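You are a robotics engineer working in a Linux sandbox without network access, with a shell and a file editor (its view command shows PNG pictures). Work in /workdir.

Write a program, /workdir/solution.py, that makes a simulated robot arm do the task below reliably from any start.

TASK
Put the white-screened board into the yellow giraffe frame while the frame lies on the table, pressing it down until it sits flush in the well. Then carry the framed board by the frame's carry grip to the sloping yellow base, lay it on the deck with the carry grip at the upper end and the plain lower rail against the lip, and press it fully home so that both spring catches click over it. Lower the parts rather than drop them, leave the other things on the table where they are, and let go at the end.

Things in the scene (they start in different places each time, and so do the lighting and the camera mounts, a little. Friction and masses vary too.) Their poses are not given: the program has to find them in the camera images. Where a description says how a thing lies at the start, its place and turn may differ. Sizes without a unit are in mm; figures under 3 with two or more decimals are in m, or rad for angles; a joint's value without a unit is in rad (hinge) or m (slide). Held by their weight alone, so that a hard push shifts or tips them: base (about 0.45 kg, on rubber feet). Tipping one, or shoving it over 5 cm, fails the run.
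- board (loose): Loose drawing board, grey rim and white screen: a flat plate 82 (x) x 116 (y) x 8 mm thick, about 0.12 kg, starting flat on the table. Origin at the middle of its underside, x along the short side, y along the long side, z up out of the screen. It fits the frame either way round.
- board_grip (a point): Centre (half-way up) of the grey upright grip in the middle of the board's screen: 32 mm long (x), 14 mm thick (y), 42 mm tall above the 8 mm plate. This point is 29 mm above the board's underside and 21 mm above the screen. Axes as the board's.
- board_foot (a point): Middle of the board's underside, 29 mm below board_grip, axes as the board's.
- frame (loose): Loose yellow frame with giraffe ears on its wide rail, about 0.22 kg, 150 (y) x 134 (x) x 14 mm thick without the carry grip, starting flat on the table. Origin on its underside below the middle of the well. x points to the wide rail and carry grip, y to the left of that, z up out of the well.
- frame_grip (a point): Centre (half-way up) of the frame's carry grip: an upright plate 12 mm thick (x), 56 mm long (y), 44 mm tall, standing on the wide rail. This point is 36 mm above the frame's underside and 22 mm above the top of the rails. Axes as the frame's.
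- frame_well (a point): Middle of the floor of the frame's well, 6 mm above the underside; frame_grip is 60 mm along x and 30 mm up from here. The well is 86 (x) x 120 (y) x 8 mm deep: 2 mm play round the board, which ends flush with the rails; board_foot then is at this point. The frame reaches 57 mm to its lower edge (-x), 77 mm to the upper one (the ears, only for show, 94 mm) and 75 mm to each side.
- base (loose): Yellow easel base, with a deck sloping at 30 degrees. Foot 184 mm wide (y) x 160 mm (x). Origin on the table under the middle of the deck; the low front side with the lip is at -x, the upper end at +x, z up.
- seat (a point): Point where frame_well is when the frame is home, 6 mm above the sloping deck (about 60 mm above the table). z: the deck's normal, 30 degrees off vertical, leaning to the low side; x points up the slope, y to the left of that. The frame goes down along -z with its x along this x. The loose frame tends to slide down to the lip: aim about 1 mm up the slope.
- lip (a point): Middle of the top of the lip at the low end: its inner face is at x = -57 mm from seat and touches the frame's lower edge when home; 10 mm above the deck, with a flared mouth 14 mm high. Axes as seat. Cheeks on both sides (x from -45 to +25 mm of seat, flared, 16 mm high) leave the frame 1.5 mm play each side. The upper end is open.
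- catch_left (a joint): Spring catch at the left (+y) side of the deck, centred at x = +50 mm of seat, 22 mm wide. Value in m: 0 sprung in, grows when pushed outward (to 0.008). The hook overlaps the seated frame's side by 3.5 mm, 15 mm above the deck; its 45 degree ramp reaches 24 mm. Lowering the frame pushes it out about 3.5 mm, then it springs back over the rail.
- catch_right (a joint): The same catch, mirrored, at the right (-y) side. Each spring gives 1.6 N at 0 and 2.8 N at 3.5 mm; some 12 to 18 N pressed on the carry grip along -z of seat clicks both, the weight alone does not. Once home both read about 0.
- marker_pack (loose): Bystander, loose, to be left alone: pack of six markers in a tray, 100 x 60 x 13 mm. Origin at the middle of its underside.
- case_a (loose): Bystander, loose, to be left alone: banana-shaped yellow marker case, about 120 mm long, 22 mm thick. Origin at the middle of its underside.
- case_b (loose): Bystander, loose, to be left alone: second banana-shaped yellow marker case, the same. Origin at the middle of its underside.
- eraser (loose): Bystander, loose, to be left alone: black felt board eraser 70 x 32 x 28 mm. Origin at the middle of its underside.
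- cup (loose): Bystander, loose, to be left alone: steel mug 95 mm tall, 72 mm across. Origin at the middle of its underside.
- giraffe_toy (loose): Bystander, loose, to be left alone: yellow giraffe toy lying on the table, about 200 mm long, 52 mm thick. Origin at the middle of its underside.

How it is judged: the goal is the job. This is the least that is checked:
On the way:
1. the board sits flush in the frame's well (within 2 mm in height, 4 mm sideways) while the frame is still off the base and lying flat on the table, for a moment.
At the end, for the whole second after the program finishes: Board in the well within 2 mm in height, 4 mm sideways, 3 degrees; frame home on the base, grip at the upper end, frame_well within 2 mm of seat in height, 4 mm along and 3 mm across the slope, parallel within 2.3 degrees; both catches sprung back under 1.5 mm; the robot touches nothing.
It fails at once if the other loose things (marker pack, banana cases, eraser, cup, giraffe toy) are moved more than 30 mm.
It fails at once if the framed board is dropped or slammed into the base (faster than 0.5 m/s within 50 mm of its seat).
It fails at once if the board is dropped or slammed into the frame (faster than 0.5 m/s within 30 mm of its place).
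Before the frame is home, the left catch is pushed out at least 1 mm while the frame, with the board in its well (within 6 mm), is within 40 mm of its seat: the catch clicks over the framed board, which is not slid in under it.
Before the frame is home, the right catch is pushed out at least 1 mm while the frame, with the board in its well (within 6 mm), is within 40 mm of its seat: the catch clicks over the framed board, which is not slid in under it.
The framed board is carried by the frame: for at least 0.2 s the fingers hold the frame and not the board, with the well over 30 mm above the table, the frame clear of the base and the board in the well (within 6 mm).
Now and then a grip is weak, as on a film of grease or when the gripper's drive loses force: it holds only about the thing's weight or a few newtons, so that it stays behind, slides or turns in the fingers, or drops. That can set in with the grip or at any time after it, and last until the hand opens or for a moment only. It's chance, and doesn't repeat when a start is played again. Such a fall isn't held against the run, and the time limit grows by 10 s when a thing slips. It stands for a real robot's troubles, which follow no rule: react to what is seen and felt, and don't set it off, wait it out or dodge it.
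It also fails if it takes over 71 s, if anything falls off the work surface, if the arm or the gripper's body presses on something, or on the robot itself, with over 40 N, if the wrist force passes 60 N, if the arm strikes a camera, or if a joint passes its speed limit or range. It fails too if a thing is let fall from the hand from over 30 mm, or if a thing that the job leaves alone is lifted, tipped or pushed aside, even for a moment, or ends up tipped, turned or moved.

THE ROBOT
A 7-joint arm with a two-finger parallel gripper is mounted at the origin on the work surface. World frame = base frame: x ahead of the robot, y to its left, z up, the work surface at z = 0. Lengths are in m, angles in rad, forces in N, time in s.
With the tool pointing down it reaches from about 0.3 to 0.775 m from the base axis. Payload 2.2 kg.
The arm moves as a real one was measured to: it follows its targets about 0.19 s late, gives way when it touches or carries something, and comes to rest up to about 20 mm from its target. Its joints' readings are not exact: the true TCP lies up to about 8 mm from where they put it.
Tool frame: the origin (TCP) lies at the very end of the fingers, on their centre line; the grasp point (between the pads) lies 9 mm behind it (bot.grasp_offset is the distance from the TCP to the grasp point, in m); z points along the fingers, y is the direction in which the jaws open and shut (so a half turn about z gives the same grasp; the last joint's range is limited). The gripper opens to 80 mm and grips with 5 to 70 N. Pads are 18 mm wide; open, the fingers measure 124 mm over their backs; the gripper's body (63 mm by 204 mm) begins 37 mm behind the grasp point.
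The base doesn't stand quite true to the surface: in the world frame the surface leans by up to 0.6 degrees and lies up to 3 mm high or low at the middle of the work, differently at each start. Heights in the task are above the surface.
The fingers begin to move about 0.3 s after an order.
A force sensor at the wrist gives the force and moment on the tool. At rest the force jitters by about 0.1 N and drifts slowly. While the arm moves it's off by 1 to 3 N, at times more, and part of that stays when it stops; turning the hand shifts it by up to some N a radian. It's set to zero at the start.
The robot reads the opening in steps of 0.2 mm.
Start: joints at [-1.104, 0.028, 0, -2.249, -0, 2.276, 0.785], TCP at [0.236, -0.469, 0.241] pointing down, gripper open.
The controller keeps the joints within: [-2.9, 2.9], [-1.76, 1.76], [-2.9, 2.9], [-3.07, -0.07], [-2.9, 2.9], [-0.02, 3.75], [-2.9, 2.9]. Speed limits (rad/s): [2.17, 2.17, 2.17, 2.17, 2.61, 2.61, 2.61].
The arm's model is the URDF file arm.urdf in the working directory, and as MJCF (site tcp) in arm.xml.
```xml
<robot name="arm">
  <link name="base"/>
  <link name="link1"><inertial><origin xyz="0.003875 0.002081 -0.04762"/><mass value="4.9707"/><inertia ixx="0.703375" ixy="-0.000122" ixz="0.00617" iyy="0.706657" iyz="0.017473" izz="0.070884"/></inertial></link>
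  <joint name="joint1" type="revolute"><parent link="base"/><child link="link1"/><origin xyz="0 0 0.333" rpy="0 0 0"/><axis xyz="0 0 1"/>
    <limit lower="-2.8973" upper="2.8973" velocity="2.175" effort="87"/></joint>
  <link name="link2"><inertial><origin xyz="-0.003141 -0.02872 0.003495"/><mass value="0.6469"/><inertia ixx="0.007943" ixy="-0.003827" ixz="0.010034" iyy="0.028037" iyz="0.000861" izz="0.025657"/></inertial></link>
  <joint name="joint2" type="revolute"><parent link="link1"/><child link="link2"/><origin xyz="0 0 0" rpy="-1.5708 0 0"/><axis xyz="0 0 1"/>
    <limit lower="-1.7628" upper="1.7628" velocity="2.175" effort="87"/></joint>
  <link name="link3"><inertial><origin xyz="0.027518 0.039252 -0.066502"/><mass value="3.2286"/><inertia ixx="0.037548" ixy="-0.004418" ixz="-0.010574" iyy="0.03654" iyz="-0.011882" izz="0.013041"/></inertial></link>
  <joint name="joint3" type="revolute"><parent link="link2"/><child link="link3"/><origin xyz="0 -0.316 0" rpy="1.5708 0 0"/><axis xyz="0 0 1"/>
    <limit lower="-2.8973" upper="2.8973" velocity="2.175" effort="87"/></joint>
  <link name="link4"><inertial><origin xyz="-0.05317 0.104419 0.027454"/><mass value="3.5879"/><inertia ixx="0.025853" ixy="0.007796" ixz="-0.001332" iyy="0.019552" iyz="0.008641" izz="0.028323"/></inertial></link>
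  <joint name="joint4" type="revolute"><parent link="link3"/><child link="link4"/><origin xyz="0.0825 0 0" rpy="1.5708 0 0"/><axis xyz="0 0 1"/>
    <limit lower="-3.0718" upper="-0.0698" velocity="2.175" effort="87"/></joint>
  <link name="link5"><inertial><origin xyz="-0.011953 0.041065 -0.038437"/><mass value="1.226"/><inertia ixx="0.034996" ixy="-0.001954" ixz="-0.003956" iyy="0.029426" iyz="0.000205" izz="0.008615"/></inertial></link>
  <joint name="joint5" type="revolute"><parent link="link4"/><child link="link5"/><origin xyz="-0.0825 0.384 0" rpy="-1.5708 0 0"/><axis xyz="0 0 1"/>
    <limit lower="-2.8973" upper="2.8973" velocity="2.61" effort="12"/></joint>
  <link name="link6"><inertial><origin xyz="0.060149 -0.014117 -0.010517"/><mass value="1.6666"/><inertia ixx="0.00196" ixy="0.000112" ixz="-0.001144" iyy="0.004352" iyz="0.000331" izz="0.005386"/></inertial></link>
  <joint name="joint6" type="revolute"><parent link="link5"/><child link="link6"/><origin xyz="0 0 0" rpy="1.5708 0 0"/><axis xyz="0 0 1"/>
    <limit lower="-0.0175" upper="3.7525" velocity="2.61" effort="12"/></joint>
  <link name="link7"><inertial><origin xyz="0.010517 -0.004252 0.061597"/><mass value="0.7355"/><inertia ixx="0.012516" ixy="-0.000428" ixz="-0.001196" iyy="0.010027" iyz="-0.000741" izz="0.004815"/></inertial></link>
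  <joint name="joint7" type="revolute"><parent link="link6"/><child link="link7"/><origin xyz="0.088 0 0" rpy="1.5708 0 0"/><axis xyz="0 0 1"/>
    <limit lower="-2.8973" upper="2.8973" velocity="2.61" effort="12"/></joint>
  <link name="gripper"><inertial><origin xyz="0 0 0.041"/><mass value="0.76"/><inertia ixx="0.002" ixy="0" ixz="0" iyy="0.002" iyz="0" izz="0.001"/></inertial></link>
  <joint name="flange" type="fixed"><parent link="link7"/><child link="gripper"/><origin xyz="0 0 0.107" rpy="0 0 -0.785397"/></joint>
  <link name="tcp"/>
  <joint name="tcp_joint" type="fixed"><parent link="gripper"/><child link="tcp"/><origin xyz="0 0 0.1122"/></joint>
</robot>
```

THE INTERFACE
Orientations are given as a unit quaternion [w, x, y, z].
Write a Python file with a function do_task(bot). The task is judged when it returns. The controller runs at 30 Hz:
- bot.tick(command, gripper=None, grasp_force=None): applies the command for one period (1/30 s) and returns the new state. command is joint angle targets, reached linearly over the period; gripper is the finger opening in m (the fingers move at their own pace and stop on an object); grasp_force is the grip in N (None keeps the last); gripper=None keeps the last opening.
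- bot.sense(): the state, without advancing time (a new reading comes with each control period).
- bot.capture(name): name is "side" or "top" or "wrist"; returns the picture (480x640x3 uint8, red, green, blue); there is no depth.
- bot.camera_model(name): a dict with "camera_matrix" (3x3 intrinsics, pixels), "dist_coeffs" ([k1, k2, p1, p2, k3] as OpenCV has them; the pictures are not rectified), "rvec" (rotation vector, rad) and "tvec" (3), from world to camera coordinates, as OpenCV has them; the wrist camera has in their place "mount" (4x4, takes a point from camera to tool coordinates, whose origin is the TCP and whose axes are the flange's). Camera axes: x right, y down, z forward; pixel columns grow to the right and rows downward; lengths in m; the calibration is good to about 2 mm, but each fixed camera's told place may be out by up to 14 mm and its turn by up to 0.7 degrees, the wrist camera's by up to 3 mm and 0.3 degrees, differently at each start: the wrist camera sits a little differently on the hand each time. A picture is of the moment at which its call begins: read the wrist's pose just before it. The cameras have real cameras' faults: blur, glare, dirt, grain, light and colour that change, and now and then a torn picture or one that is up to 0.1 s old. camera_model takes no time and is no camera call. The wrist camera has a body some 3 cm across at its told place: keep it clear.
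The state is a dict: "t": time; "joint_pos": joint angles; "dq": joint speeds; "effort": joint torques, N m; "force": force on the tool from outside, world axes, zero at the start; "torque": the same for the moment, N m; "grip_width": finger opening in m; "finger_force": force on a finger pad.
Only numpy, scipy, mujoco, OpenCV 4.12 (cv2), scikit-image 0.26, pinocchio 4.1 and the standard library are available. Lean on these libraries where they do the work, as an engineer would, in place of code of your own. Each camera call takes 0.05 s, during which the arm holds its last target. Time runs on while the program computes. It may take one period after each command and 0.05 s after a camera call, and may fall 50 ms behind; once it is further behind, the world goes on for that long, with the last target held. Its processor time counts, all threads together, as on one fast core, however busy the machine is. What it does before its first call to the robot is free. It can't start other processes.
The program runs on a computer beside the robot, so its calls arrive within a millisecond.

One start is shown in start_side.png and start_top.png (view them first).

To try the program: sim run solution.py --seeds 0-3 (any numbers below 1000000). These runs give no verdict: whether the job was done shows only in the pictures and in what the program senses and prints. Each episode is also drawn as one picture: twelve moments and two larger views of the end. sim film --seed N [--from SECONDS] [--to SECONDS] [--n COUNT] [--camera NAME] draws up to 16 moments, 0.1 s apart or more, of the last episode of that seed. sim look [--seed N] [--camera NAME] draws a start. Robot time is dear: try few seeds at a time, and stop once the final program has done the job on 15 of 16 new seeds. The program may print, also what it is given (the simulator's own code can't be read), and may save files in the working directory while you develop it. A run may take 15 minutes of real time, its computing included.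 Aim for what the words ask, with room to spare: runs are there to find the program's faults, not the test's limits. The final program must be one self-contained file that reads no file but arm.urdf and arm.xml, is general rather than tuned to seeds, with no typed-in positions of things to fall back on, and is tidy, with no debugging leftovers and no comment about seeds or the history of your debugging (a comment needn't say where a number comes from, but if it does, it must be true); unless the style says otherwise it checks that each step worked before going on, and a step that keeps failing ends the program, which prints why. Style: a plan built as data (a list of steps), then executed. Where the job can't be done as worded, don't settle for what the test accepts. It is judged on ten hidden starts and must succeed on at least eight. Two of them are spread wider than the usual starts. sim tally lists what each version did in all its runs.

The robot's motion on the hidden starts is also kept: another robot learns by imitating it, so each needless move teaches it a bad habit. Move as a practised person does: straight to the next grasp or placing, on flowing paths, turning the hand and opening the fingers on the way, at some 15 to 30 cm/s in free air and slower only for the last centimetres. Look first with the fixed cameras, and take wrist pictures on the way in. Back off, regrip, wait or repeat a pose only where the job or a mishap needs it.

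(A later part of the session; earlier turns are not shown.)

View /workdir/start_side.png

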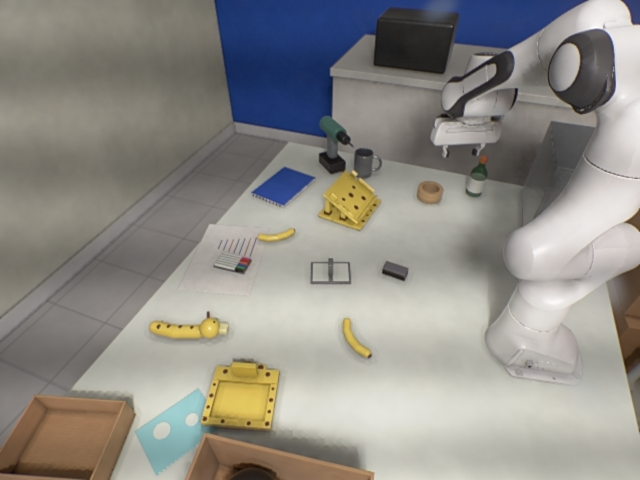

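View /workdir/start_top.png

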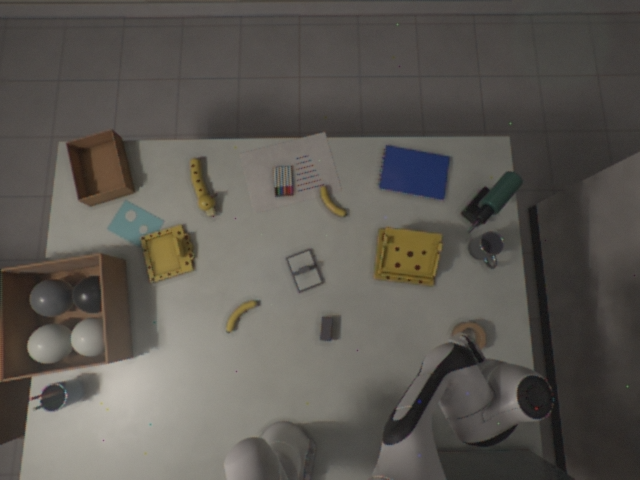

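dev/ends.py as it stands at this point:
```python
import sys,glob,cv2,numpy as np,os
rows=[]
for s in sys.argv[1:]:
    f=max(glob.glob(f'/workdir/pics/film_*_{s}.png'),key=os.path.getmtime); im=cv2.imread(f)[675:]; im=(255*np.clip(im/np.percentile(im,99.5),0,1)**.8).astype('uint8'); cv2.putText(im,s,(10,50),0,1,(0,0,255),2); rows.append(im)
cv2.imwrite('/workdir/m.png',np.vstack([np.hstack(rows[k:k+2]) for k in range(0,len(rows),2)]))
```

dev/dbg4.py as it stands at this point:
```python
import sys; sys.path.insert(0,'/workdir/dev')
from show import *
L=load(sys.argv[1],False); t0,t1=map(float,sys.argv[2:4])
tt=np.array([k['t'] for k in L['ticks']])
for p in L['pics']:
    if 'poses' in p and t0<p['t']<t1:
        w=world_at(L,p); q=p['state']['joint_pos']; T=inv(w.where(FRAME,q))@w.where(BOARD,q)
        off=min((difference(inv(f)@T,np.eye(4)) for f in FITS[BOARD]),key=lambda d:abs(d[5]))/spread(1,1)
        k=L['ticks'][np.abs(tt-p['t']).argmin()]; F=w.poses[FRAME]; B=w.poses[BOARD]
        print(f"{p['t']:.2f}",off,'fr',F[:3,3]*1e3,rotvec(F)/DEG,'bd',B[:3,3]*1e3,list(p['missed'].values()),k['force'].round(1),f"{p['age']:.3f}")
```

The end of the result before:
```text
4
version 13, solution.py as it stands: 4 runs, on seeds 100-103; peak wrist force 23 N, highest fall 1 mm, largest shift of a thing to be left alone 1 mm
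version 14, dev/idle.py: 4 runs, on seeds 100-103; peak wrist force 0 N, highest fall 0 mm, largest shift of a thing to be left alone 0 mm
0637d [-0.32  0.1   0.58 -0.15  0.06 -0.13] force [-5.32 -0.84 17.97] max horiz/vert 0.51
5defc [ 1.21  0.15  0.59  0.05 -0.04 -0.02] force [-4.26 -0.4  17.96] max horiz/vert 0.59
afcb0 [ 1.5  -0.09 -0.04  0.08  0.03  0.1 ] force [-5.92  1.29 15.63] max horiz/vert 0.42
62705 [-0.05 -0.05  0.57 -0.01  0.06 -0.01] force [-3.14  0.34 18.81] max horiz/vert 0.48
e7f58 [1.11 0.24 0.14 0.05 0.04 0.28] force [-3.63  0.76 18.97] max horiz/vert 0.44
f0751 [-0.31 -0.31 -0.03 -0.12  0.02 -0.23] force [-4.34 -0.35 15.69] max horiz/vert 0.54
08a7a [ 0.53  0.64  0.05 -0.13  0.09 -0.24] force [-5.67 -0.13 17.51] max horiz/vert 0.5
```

```bash
cd /workdir && sim run solution.py --seeds 104-107 | grep -v drawn; sim tally | grep "as it stands"; python dev/ends.py 104 105 106 107
```

View /workdir/m.png

```text
seed 104: ran (20.19 s, 0.59 s of it while the program computed)
  peaks (forces smoothed over 0.04 s; joint_speed as a share of its limit): {'wrist_N': 20.43, 'joint_speed': 0.74}
  printed:
    Done after 18.9 s
    The board is seen [-2.  -1.5  0. ] mm and 0.3 degrees from its place
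    The frame is seen [-0.2  1.1 -0.2] mm and 0.5 degrees from its place
seed 105: ran (18.05 s, 0.63 s of it while the program computed)
  peaks (forces smoothed over 0.04 s; joint_speed as a share of its limit): {'wrist_N': 23.82, 'joint_speed': 0.74}
  printed:
    Done after 16.8 s
    The board is seen [-1.8  2.   0.3] mm and 0.3 degrees from its place
    The frame is seen [-0.2  1.4 -0.6] mm and 0.5 degrees from its place
seed 106: ran (30.3 s, 0.77 s of it while the program computed)
  peaks (forces smoothed over 0.04 s; joint_speed as a share of its limit): {'wrist_N': 27.74, 'joint_speed': 0.4}
  printed:
    6.9 s, 'carry the board to the frame': the hand ran into something
    13.2 s, 'carry the board to the frame': the hand ran into something
    19.3 s, 'carry the board to the frame': the hand ran into something
    25.7 s, 'carry the board to the frame': the hand ran into something
    Stopping: 'carry the board to the frame' failed 4 times
seed 107: ran (19.07 s, 0.58 s of it while the program computed)
  peaks (forces smoothed over 0.04 s; joint_speed as a share of its limit): {'wrist_N': 23.02, 'joint_speed': 0.76}
  printed:
    Done after 17.8 s
    The board is seen [-2.1 -1.9 -0. ] mm and 0.3 degrees from its place
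    The frame is seen [ 0.  -0.8 -0.6] mm and 0.6 degrees from its place
4 run
version 13, solution.py as it stands: 8 runs, on seeds 100-107; peak wrist force 28 N, highest fall 1 mm, largest shift of a thing to be left alone 1 mm
```

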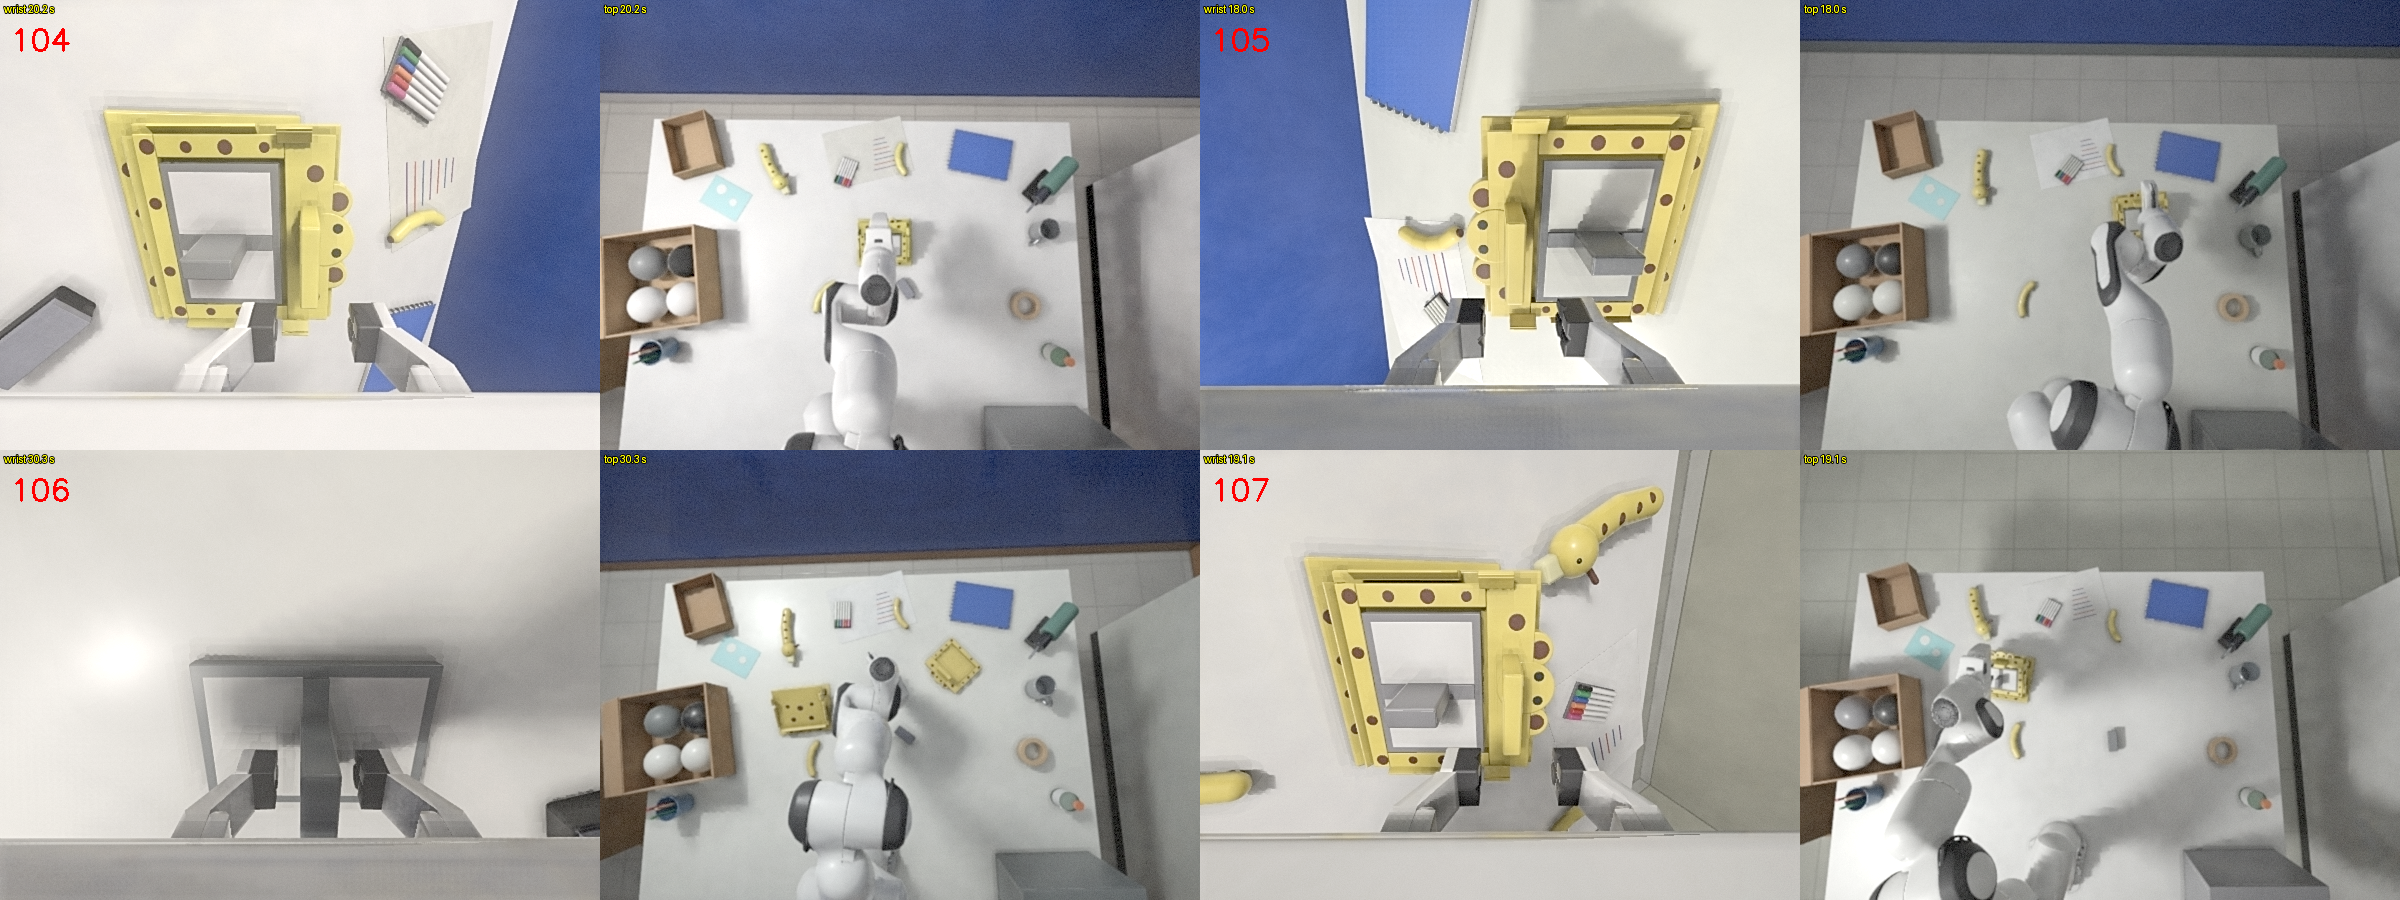

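```bash
cd /workdir && sim film --seed 106 --from 5 --to 7.2 --n 8 --camera side; sed 's/^TRIES = 4/TRIES = 1/' dev_run.py > dev_one.py; sim run dev_one.py --seeds 106 | tee /tmp/o; T=$(grep -o 'log .*' /tmp/o | cut -c5-); python dev/show.py $T 0 7.3 12; python dev/dbg4.py $T 0 7.5
```

View /workdir/m.png

```text
picture: /workdir/pics/part_8_106.png
seed 106: ran (20.63 s, 0.63 s of it while the program computed)
  peaks (forces smoothed over 0.04 s; joint_speed as a share of its limit): {'wrist_N': 22.41, 'joint_speed': 0.76}
  printed:
    Done after 19.2 s
    The board is seen [-1.4 -1.9  0.9] mm and 1.2 degrees from its place
    The frame is seen [ 0.3 -0.7 -0. ] mm and 0.3 degrees from its place
    log d5510
seed 106 drawn, picture: /workdir/pics/film_54_106.png
1 run
cpu [15.58 20.57 31.95] off [ -2.98   2.24   3.35  -7.23   4.86 -12.43 -14.54] [-0.58 -1.77 -0.55 -1.73  2.45 -2.22]
0.66 [ 226.51 -119.14   -5.94    0.     -0.01  -11.12] fr [ 617.56 -334.48   -0.27] [ -0.03  -0.   133.13] bd [549.63 -87.73  -0.28] [0, 0, 0] [ 0.1 -0.1 -0.2] 0.018
0.91 [ 226.85 -118.69   -5.95   -0.     -0.    -11.03] fr [ 618.77 -334.76   -0.34] [ -0.     0.01 133.05] bd [550.66 -87.97  -0.31] [0, 0, 0] [-0.5 -0.3  0.5] 0.027
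1.16 [ 226.87 -118.32   -5.92   -0.     -0.01  -10.96] fr [ 618.52 -333.75   -0.6 ] [  0.    -0.   132.97] bd [550.45 -87.1   -0.5 ] [0, 0, 0] [-0.2  0.2 -0.2] 0.062
1.41 [ 231.89 -119.75   -6.45    0.01    0.06  -10.37] fr [ 618.   -332.97   -0.57] [ -0.15   0.05 132.74] bd [548.57 -81.38  -1.51] [0, 0, 0] [-0.5 -1.1  1.7] 0.019
1.66 [ 232.13 -118.58   -6.07    0.07    0.01  -10.47] fr [ 616.09 -331.02   -1.9 ] [ -0.45  -0.32 132.62] bd [546.18 -79.9   -2.1 ] [1, 0, 0] [0.  0.9 0.6] 0.054
1.91 [ 231.22 -116.82   -5.04    0.09    0.01  -10.54] fr [ 615.11 -329.76   -3.14] [ -0.49  -0.58 132.58] bd [544.67 -80.47  -1.69] [0, 0, 0] [-1.7  1.6 -1.2] 0.013
2.16 [ 231.12 -116.77   -4.99    0.13   -0.01  -10.56] fr [ 614.7  -329.39   -3.33] [ -0.57  -0.65 132.62] bd [544.1  -80.26  -1.82] [1, 0, 0] [-1.7  0.8  1.1] 0.017
2.41 [ 224.28 -114.13    8.5     1.67   -0.69   -9.78] fr [ 615.58 -330.77   -3.28] [ -0.59  -0.68 132.6 ] bd [547.62 -88.51  11.74] [0, 1, 0] [ 0.2 -0.8 -1.1] -0.029
2.66 [ 226.35 -114.26    5.09    1.82   -0.03   -9.9 ] fr [ 613.28 -327.64   -3.07] [ -0.52  -0.58 132.75] bd [543.42 -83.92   8.41] [0, 1, 0] [-1.3 -1.2 -0.7] 0.017
2.91 [ 226.53 -115.26    3.86    1.71   -0.49   -9.9 ] fr [ 611.59 -326.89   -3.22] [ -0.43  -0.52 132.71] bd [542.55 -82.3    7.11] [0, 1, 0] [1.4 0.9 0.9] 0.061
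3.16 [ 226.45 -117.63    2.69    1.59   -0.19   -9.98] fr [ 609.21 -324.51   -3.34] [ -0.34  -0.47 132.74] bd [541.84 -78.4    5.89] [0, 1, 0] [ 0.3 -0.3  0.4] 0.108
3.41 [ 226.27 -116.79    2.86    1.47   -0.19  -10.06] fr [ 608.59 -324.71   -3.15] [ -0.31  -0.43 132.69] bd [540.97 -79.24   6.18] [0, 1, 0] [ 0.5 -0.2 -0.7] 0.067
3.66 [ 226.37 -116.65    2.83    1.35   -0.17  -10.11] fr [ 608.93 -324.94   -3.3 ] [ -0.31  -0.45 132.7 ] bd [541.09 -79.5    6.07] [0, 1, 0] [-0.2 -0.1  0.5] 0.005
3.91 [ 226.44 -116.62    2.61    1.2    -0.23  -10.15] fr [ 608.82 -325.37   -3.48] [ -0.31  -0.46 132.66] bd [541.06 -79.86   5.69] [0, 1, 0] [ 1.   0.6 -0.1] 0.033
4.16 [ 226.54 -116.72    2.25    1.06   -0.23  -10.2 ] fr [ 608.9  -325.91   -3.73] [ -0.36  -0.48 132.65] bd [541.19 -80.24   5.04] [0, 1, 0] [-0.4 -0.5 -0.8] 0.032
4.58 [ 226.19 -117.26    2.96    0.21    0.17  -10.46] fr [ 608.8  -325.99   -3.89] [ -0.36  -0.48 132.65] bd [-0.09  0.08 22.79] [0, 1, 0] [-0.4  0.3  1.5] 0.018
4.83 [ 226.08 -116.25    6.46    0.23    0.25  -10.37] fr [ 608.92 -325.91   -3.89] [ -0.36  -0.48 132.65] bd [-0.04  1.19 22.79] [0, 1, 0] [-0.1 -0.3 -2. ] 0.018
5.08 [ 223.98 -115.98   41.4     0.23    0.23  -10.28] fr [ 608.93 -325.9    -3.9 ] [ -0.36  -0.48 132.65] bd [-0.02  1.53 22.77] [0, 1, 0] [ 1.8  0.4 -1.6] 0.018
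5.33 [ 198.7  -102.97   82.99    0.19    0.21   -9.16] fr [ 608.93 -325.9    -3.9 ] [ -0.36  -0.48 132.65] bd [-0.    1.65 22.78] [0, 1, 0] [0.9 0.6 0.8] 0.018
5.58 [141.78 -73.66  94.33   0.12   0.16  -6.43] fr [ 608.93 -325.9    -3.9 ] [ -0.36  -0.48 132.65] bd [-0.    1.68 22.81] [0, 2, 0] [-1.9  2.3 -0.6] 0.018
5.83 [ 76.83 -39.84  93.41   0.09   0.09  -3.54] fr [ 608.93 -325.9    -3.9 ] [ -0.36  -0.48 132.65] bd [-0.01  1.68 22.84] [0, 3, 0] [-1.1  0.3 -1.7] 0.018
6.08 [ 26.91 -15.26  72.43  -0.07  -0.41  -1.02] fr [ 613.58 -330.73   -2.23] [ -0.6   -0.44 132.8 ] bd [ 0.12  1.38 22.9 ] [0, 0, 0] [-0.7 -1.7 -0.9] 0.072
6.33 [ 3.81 -2.26 46.39 -0.3  -0.33 -0.09] fr [ 613.61 -329.46   -1.98] [ -0.55  -0.4  132.86] bd [ 0.07  1.39 22.95] [0, 0, 0] [ 0.5 -0.7 -0.7] 0.057
6.58 [-1.71  0.76 22.74 -0.34 -0.27 -0.  ] fr [ 613.45 -327.16   -1.58] [ -0.69  -0.36 133.08] bd [ 0.1   1.7  22.97] [0, 0, 0] [ 0.  -0.1 -0.8] 0.017
6.83 [-1.55  0.88 11.19 -0.26  0.06  0.02] fr [ 613.4  -327.23   -1.98] [ -0.52  -0.39 133.13] bd [ 0.05  1.75 22.99] [0, 0, 0] [ 0.2  0.1 -0.2] 0.011
7.08 [-0.44  0.15  5.16 -0.12  0.12  0.01] fr [ 613.32 -327.26   -1.99] [ -0.53  -0.39 133.14] bd [ 0.05  1.79 22.99] [0, 0, 0] [-0.5 -0.3 -1.1] 0.001
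7.33 [ 0.05 -0.21  0.96 -0.07  0.04  0.  ] fr [ 613.38 -327.31   -2.08] [ -0.47  -0.41 133.14] bd [ 0.03  1.76 23.  ] [0, 0, 0] [-0.4  0.2 -0.7] 0.017
```

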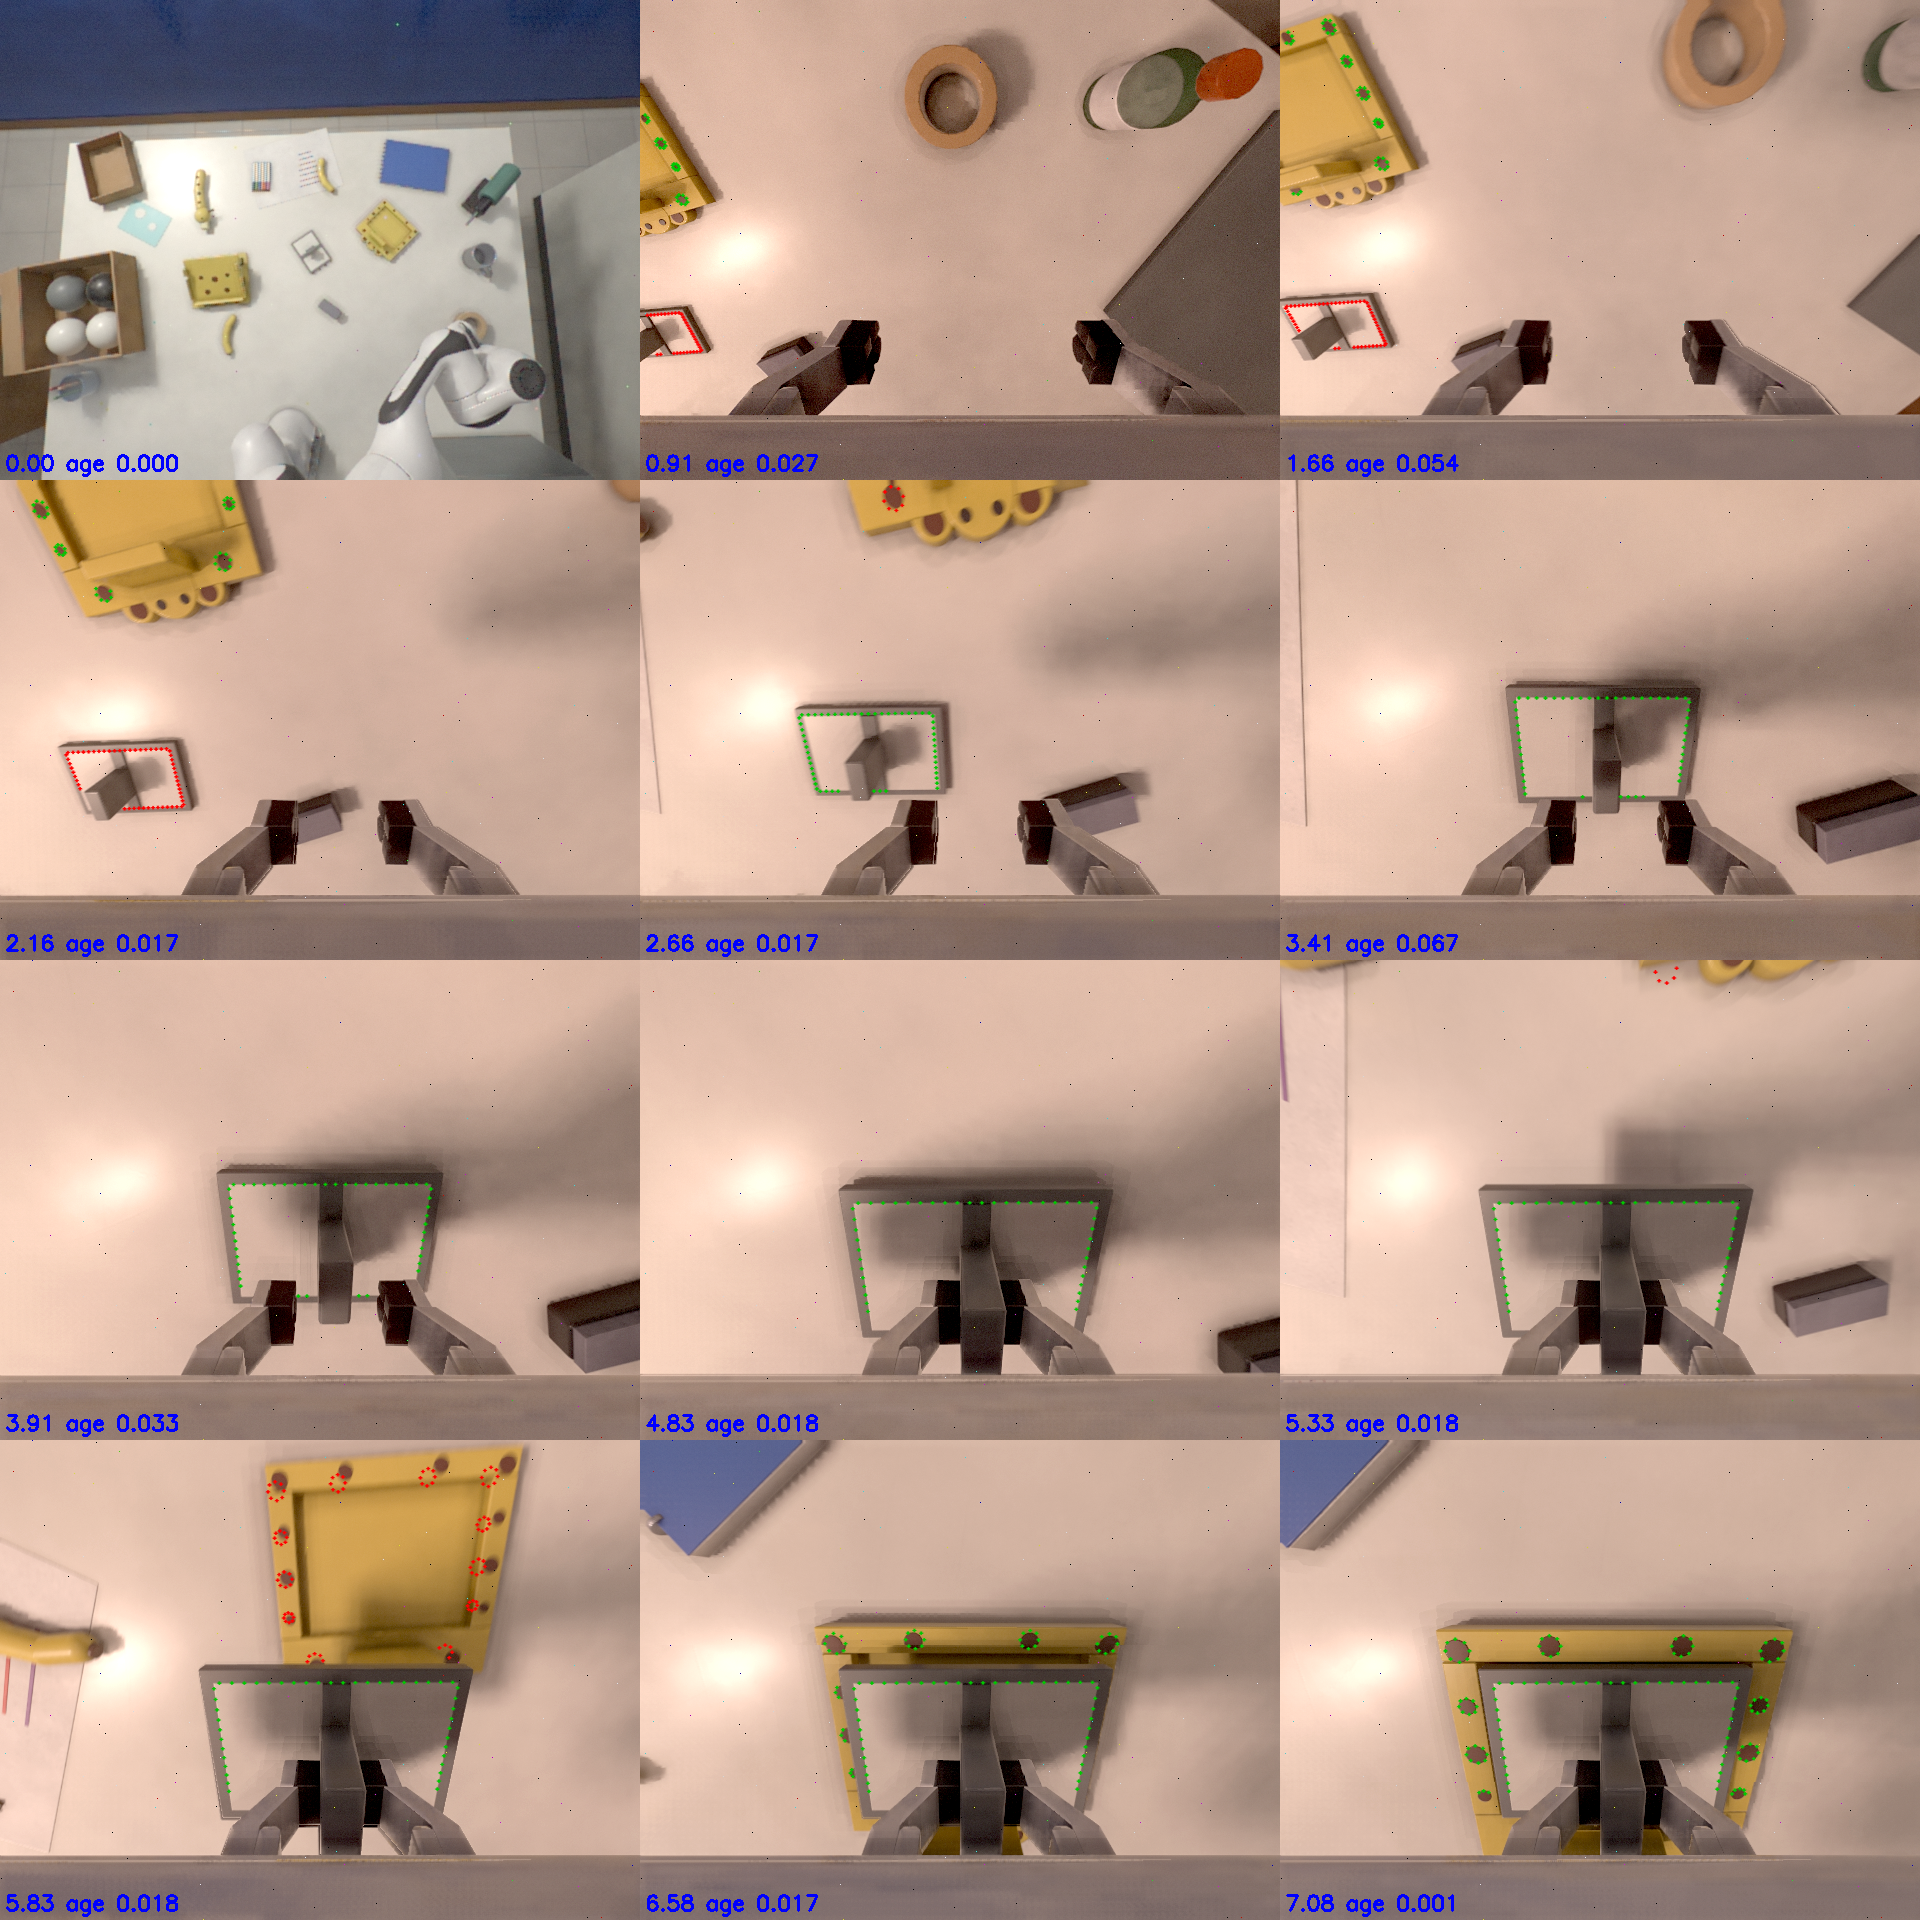

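```bash
cd /workdir && ls pics | grep 106; python -c "
import cv2,glob,numpy as np
a=cv2.imread('pics/part_8_106.png'); f=sorted(glob.glob('pics/film_*_106.png'))[0]; print(f,a.shape); b=cv2.imread(f)[:675]
im=np.vstack([a,b]); im=(255*np.clip(im/np.percentile(im,99.5),0,1)**.8).astype('uint8'); cv2.imwrite('m.png',cv2.resize(im,None,fx=1.7,fy=1.7,interpolation=cv2.INTER_CUBIC))"
```

View /workdir/m.png

```text
film_53_106.png
film_54_106.png
part_8_106.png
pics/film_53_106.png (900, 1200, 3)
```

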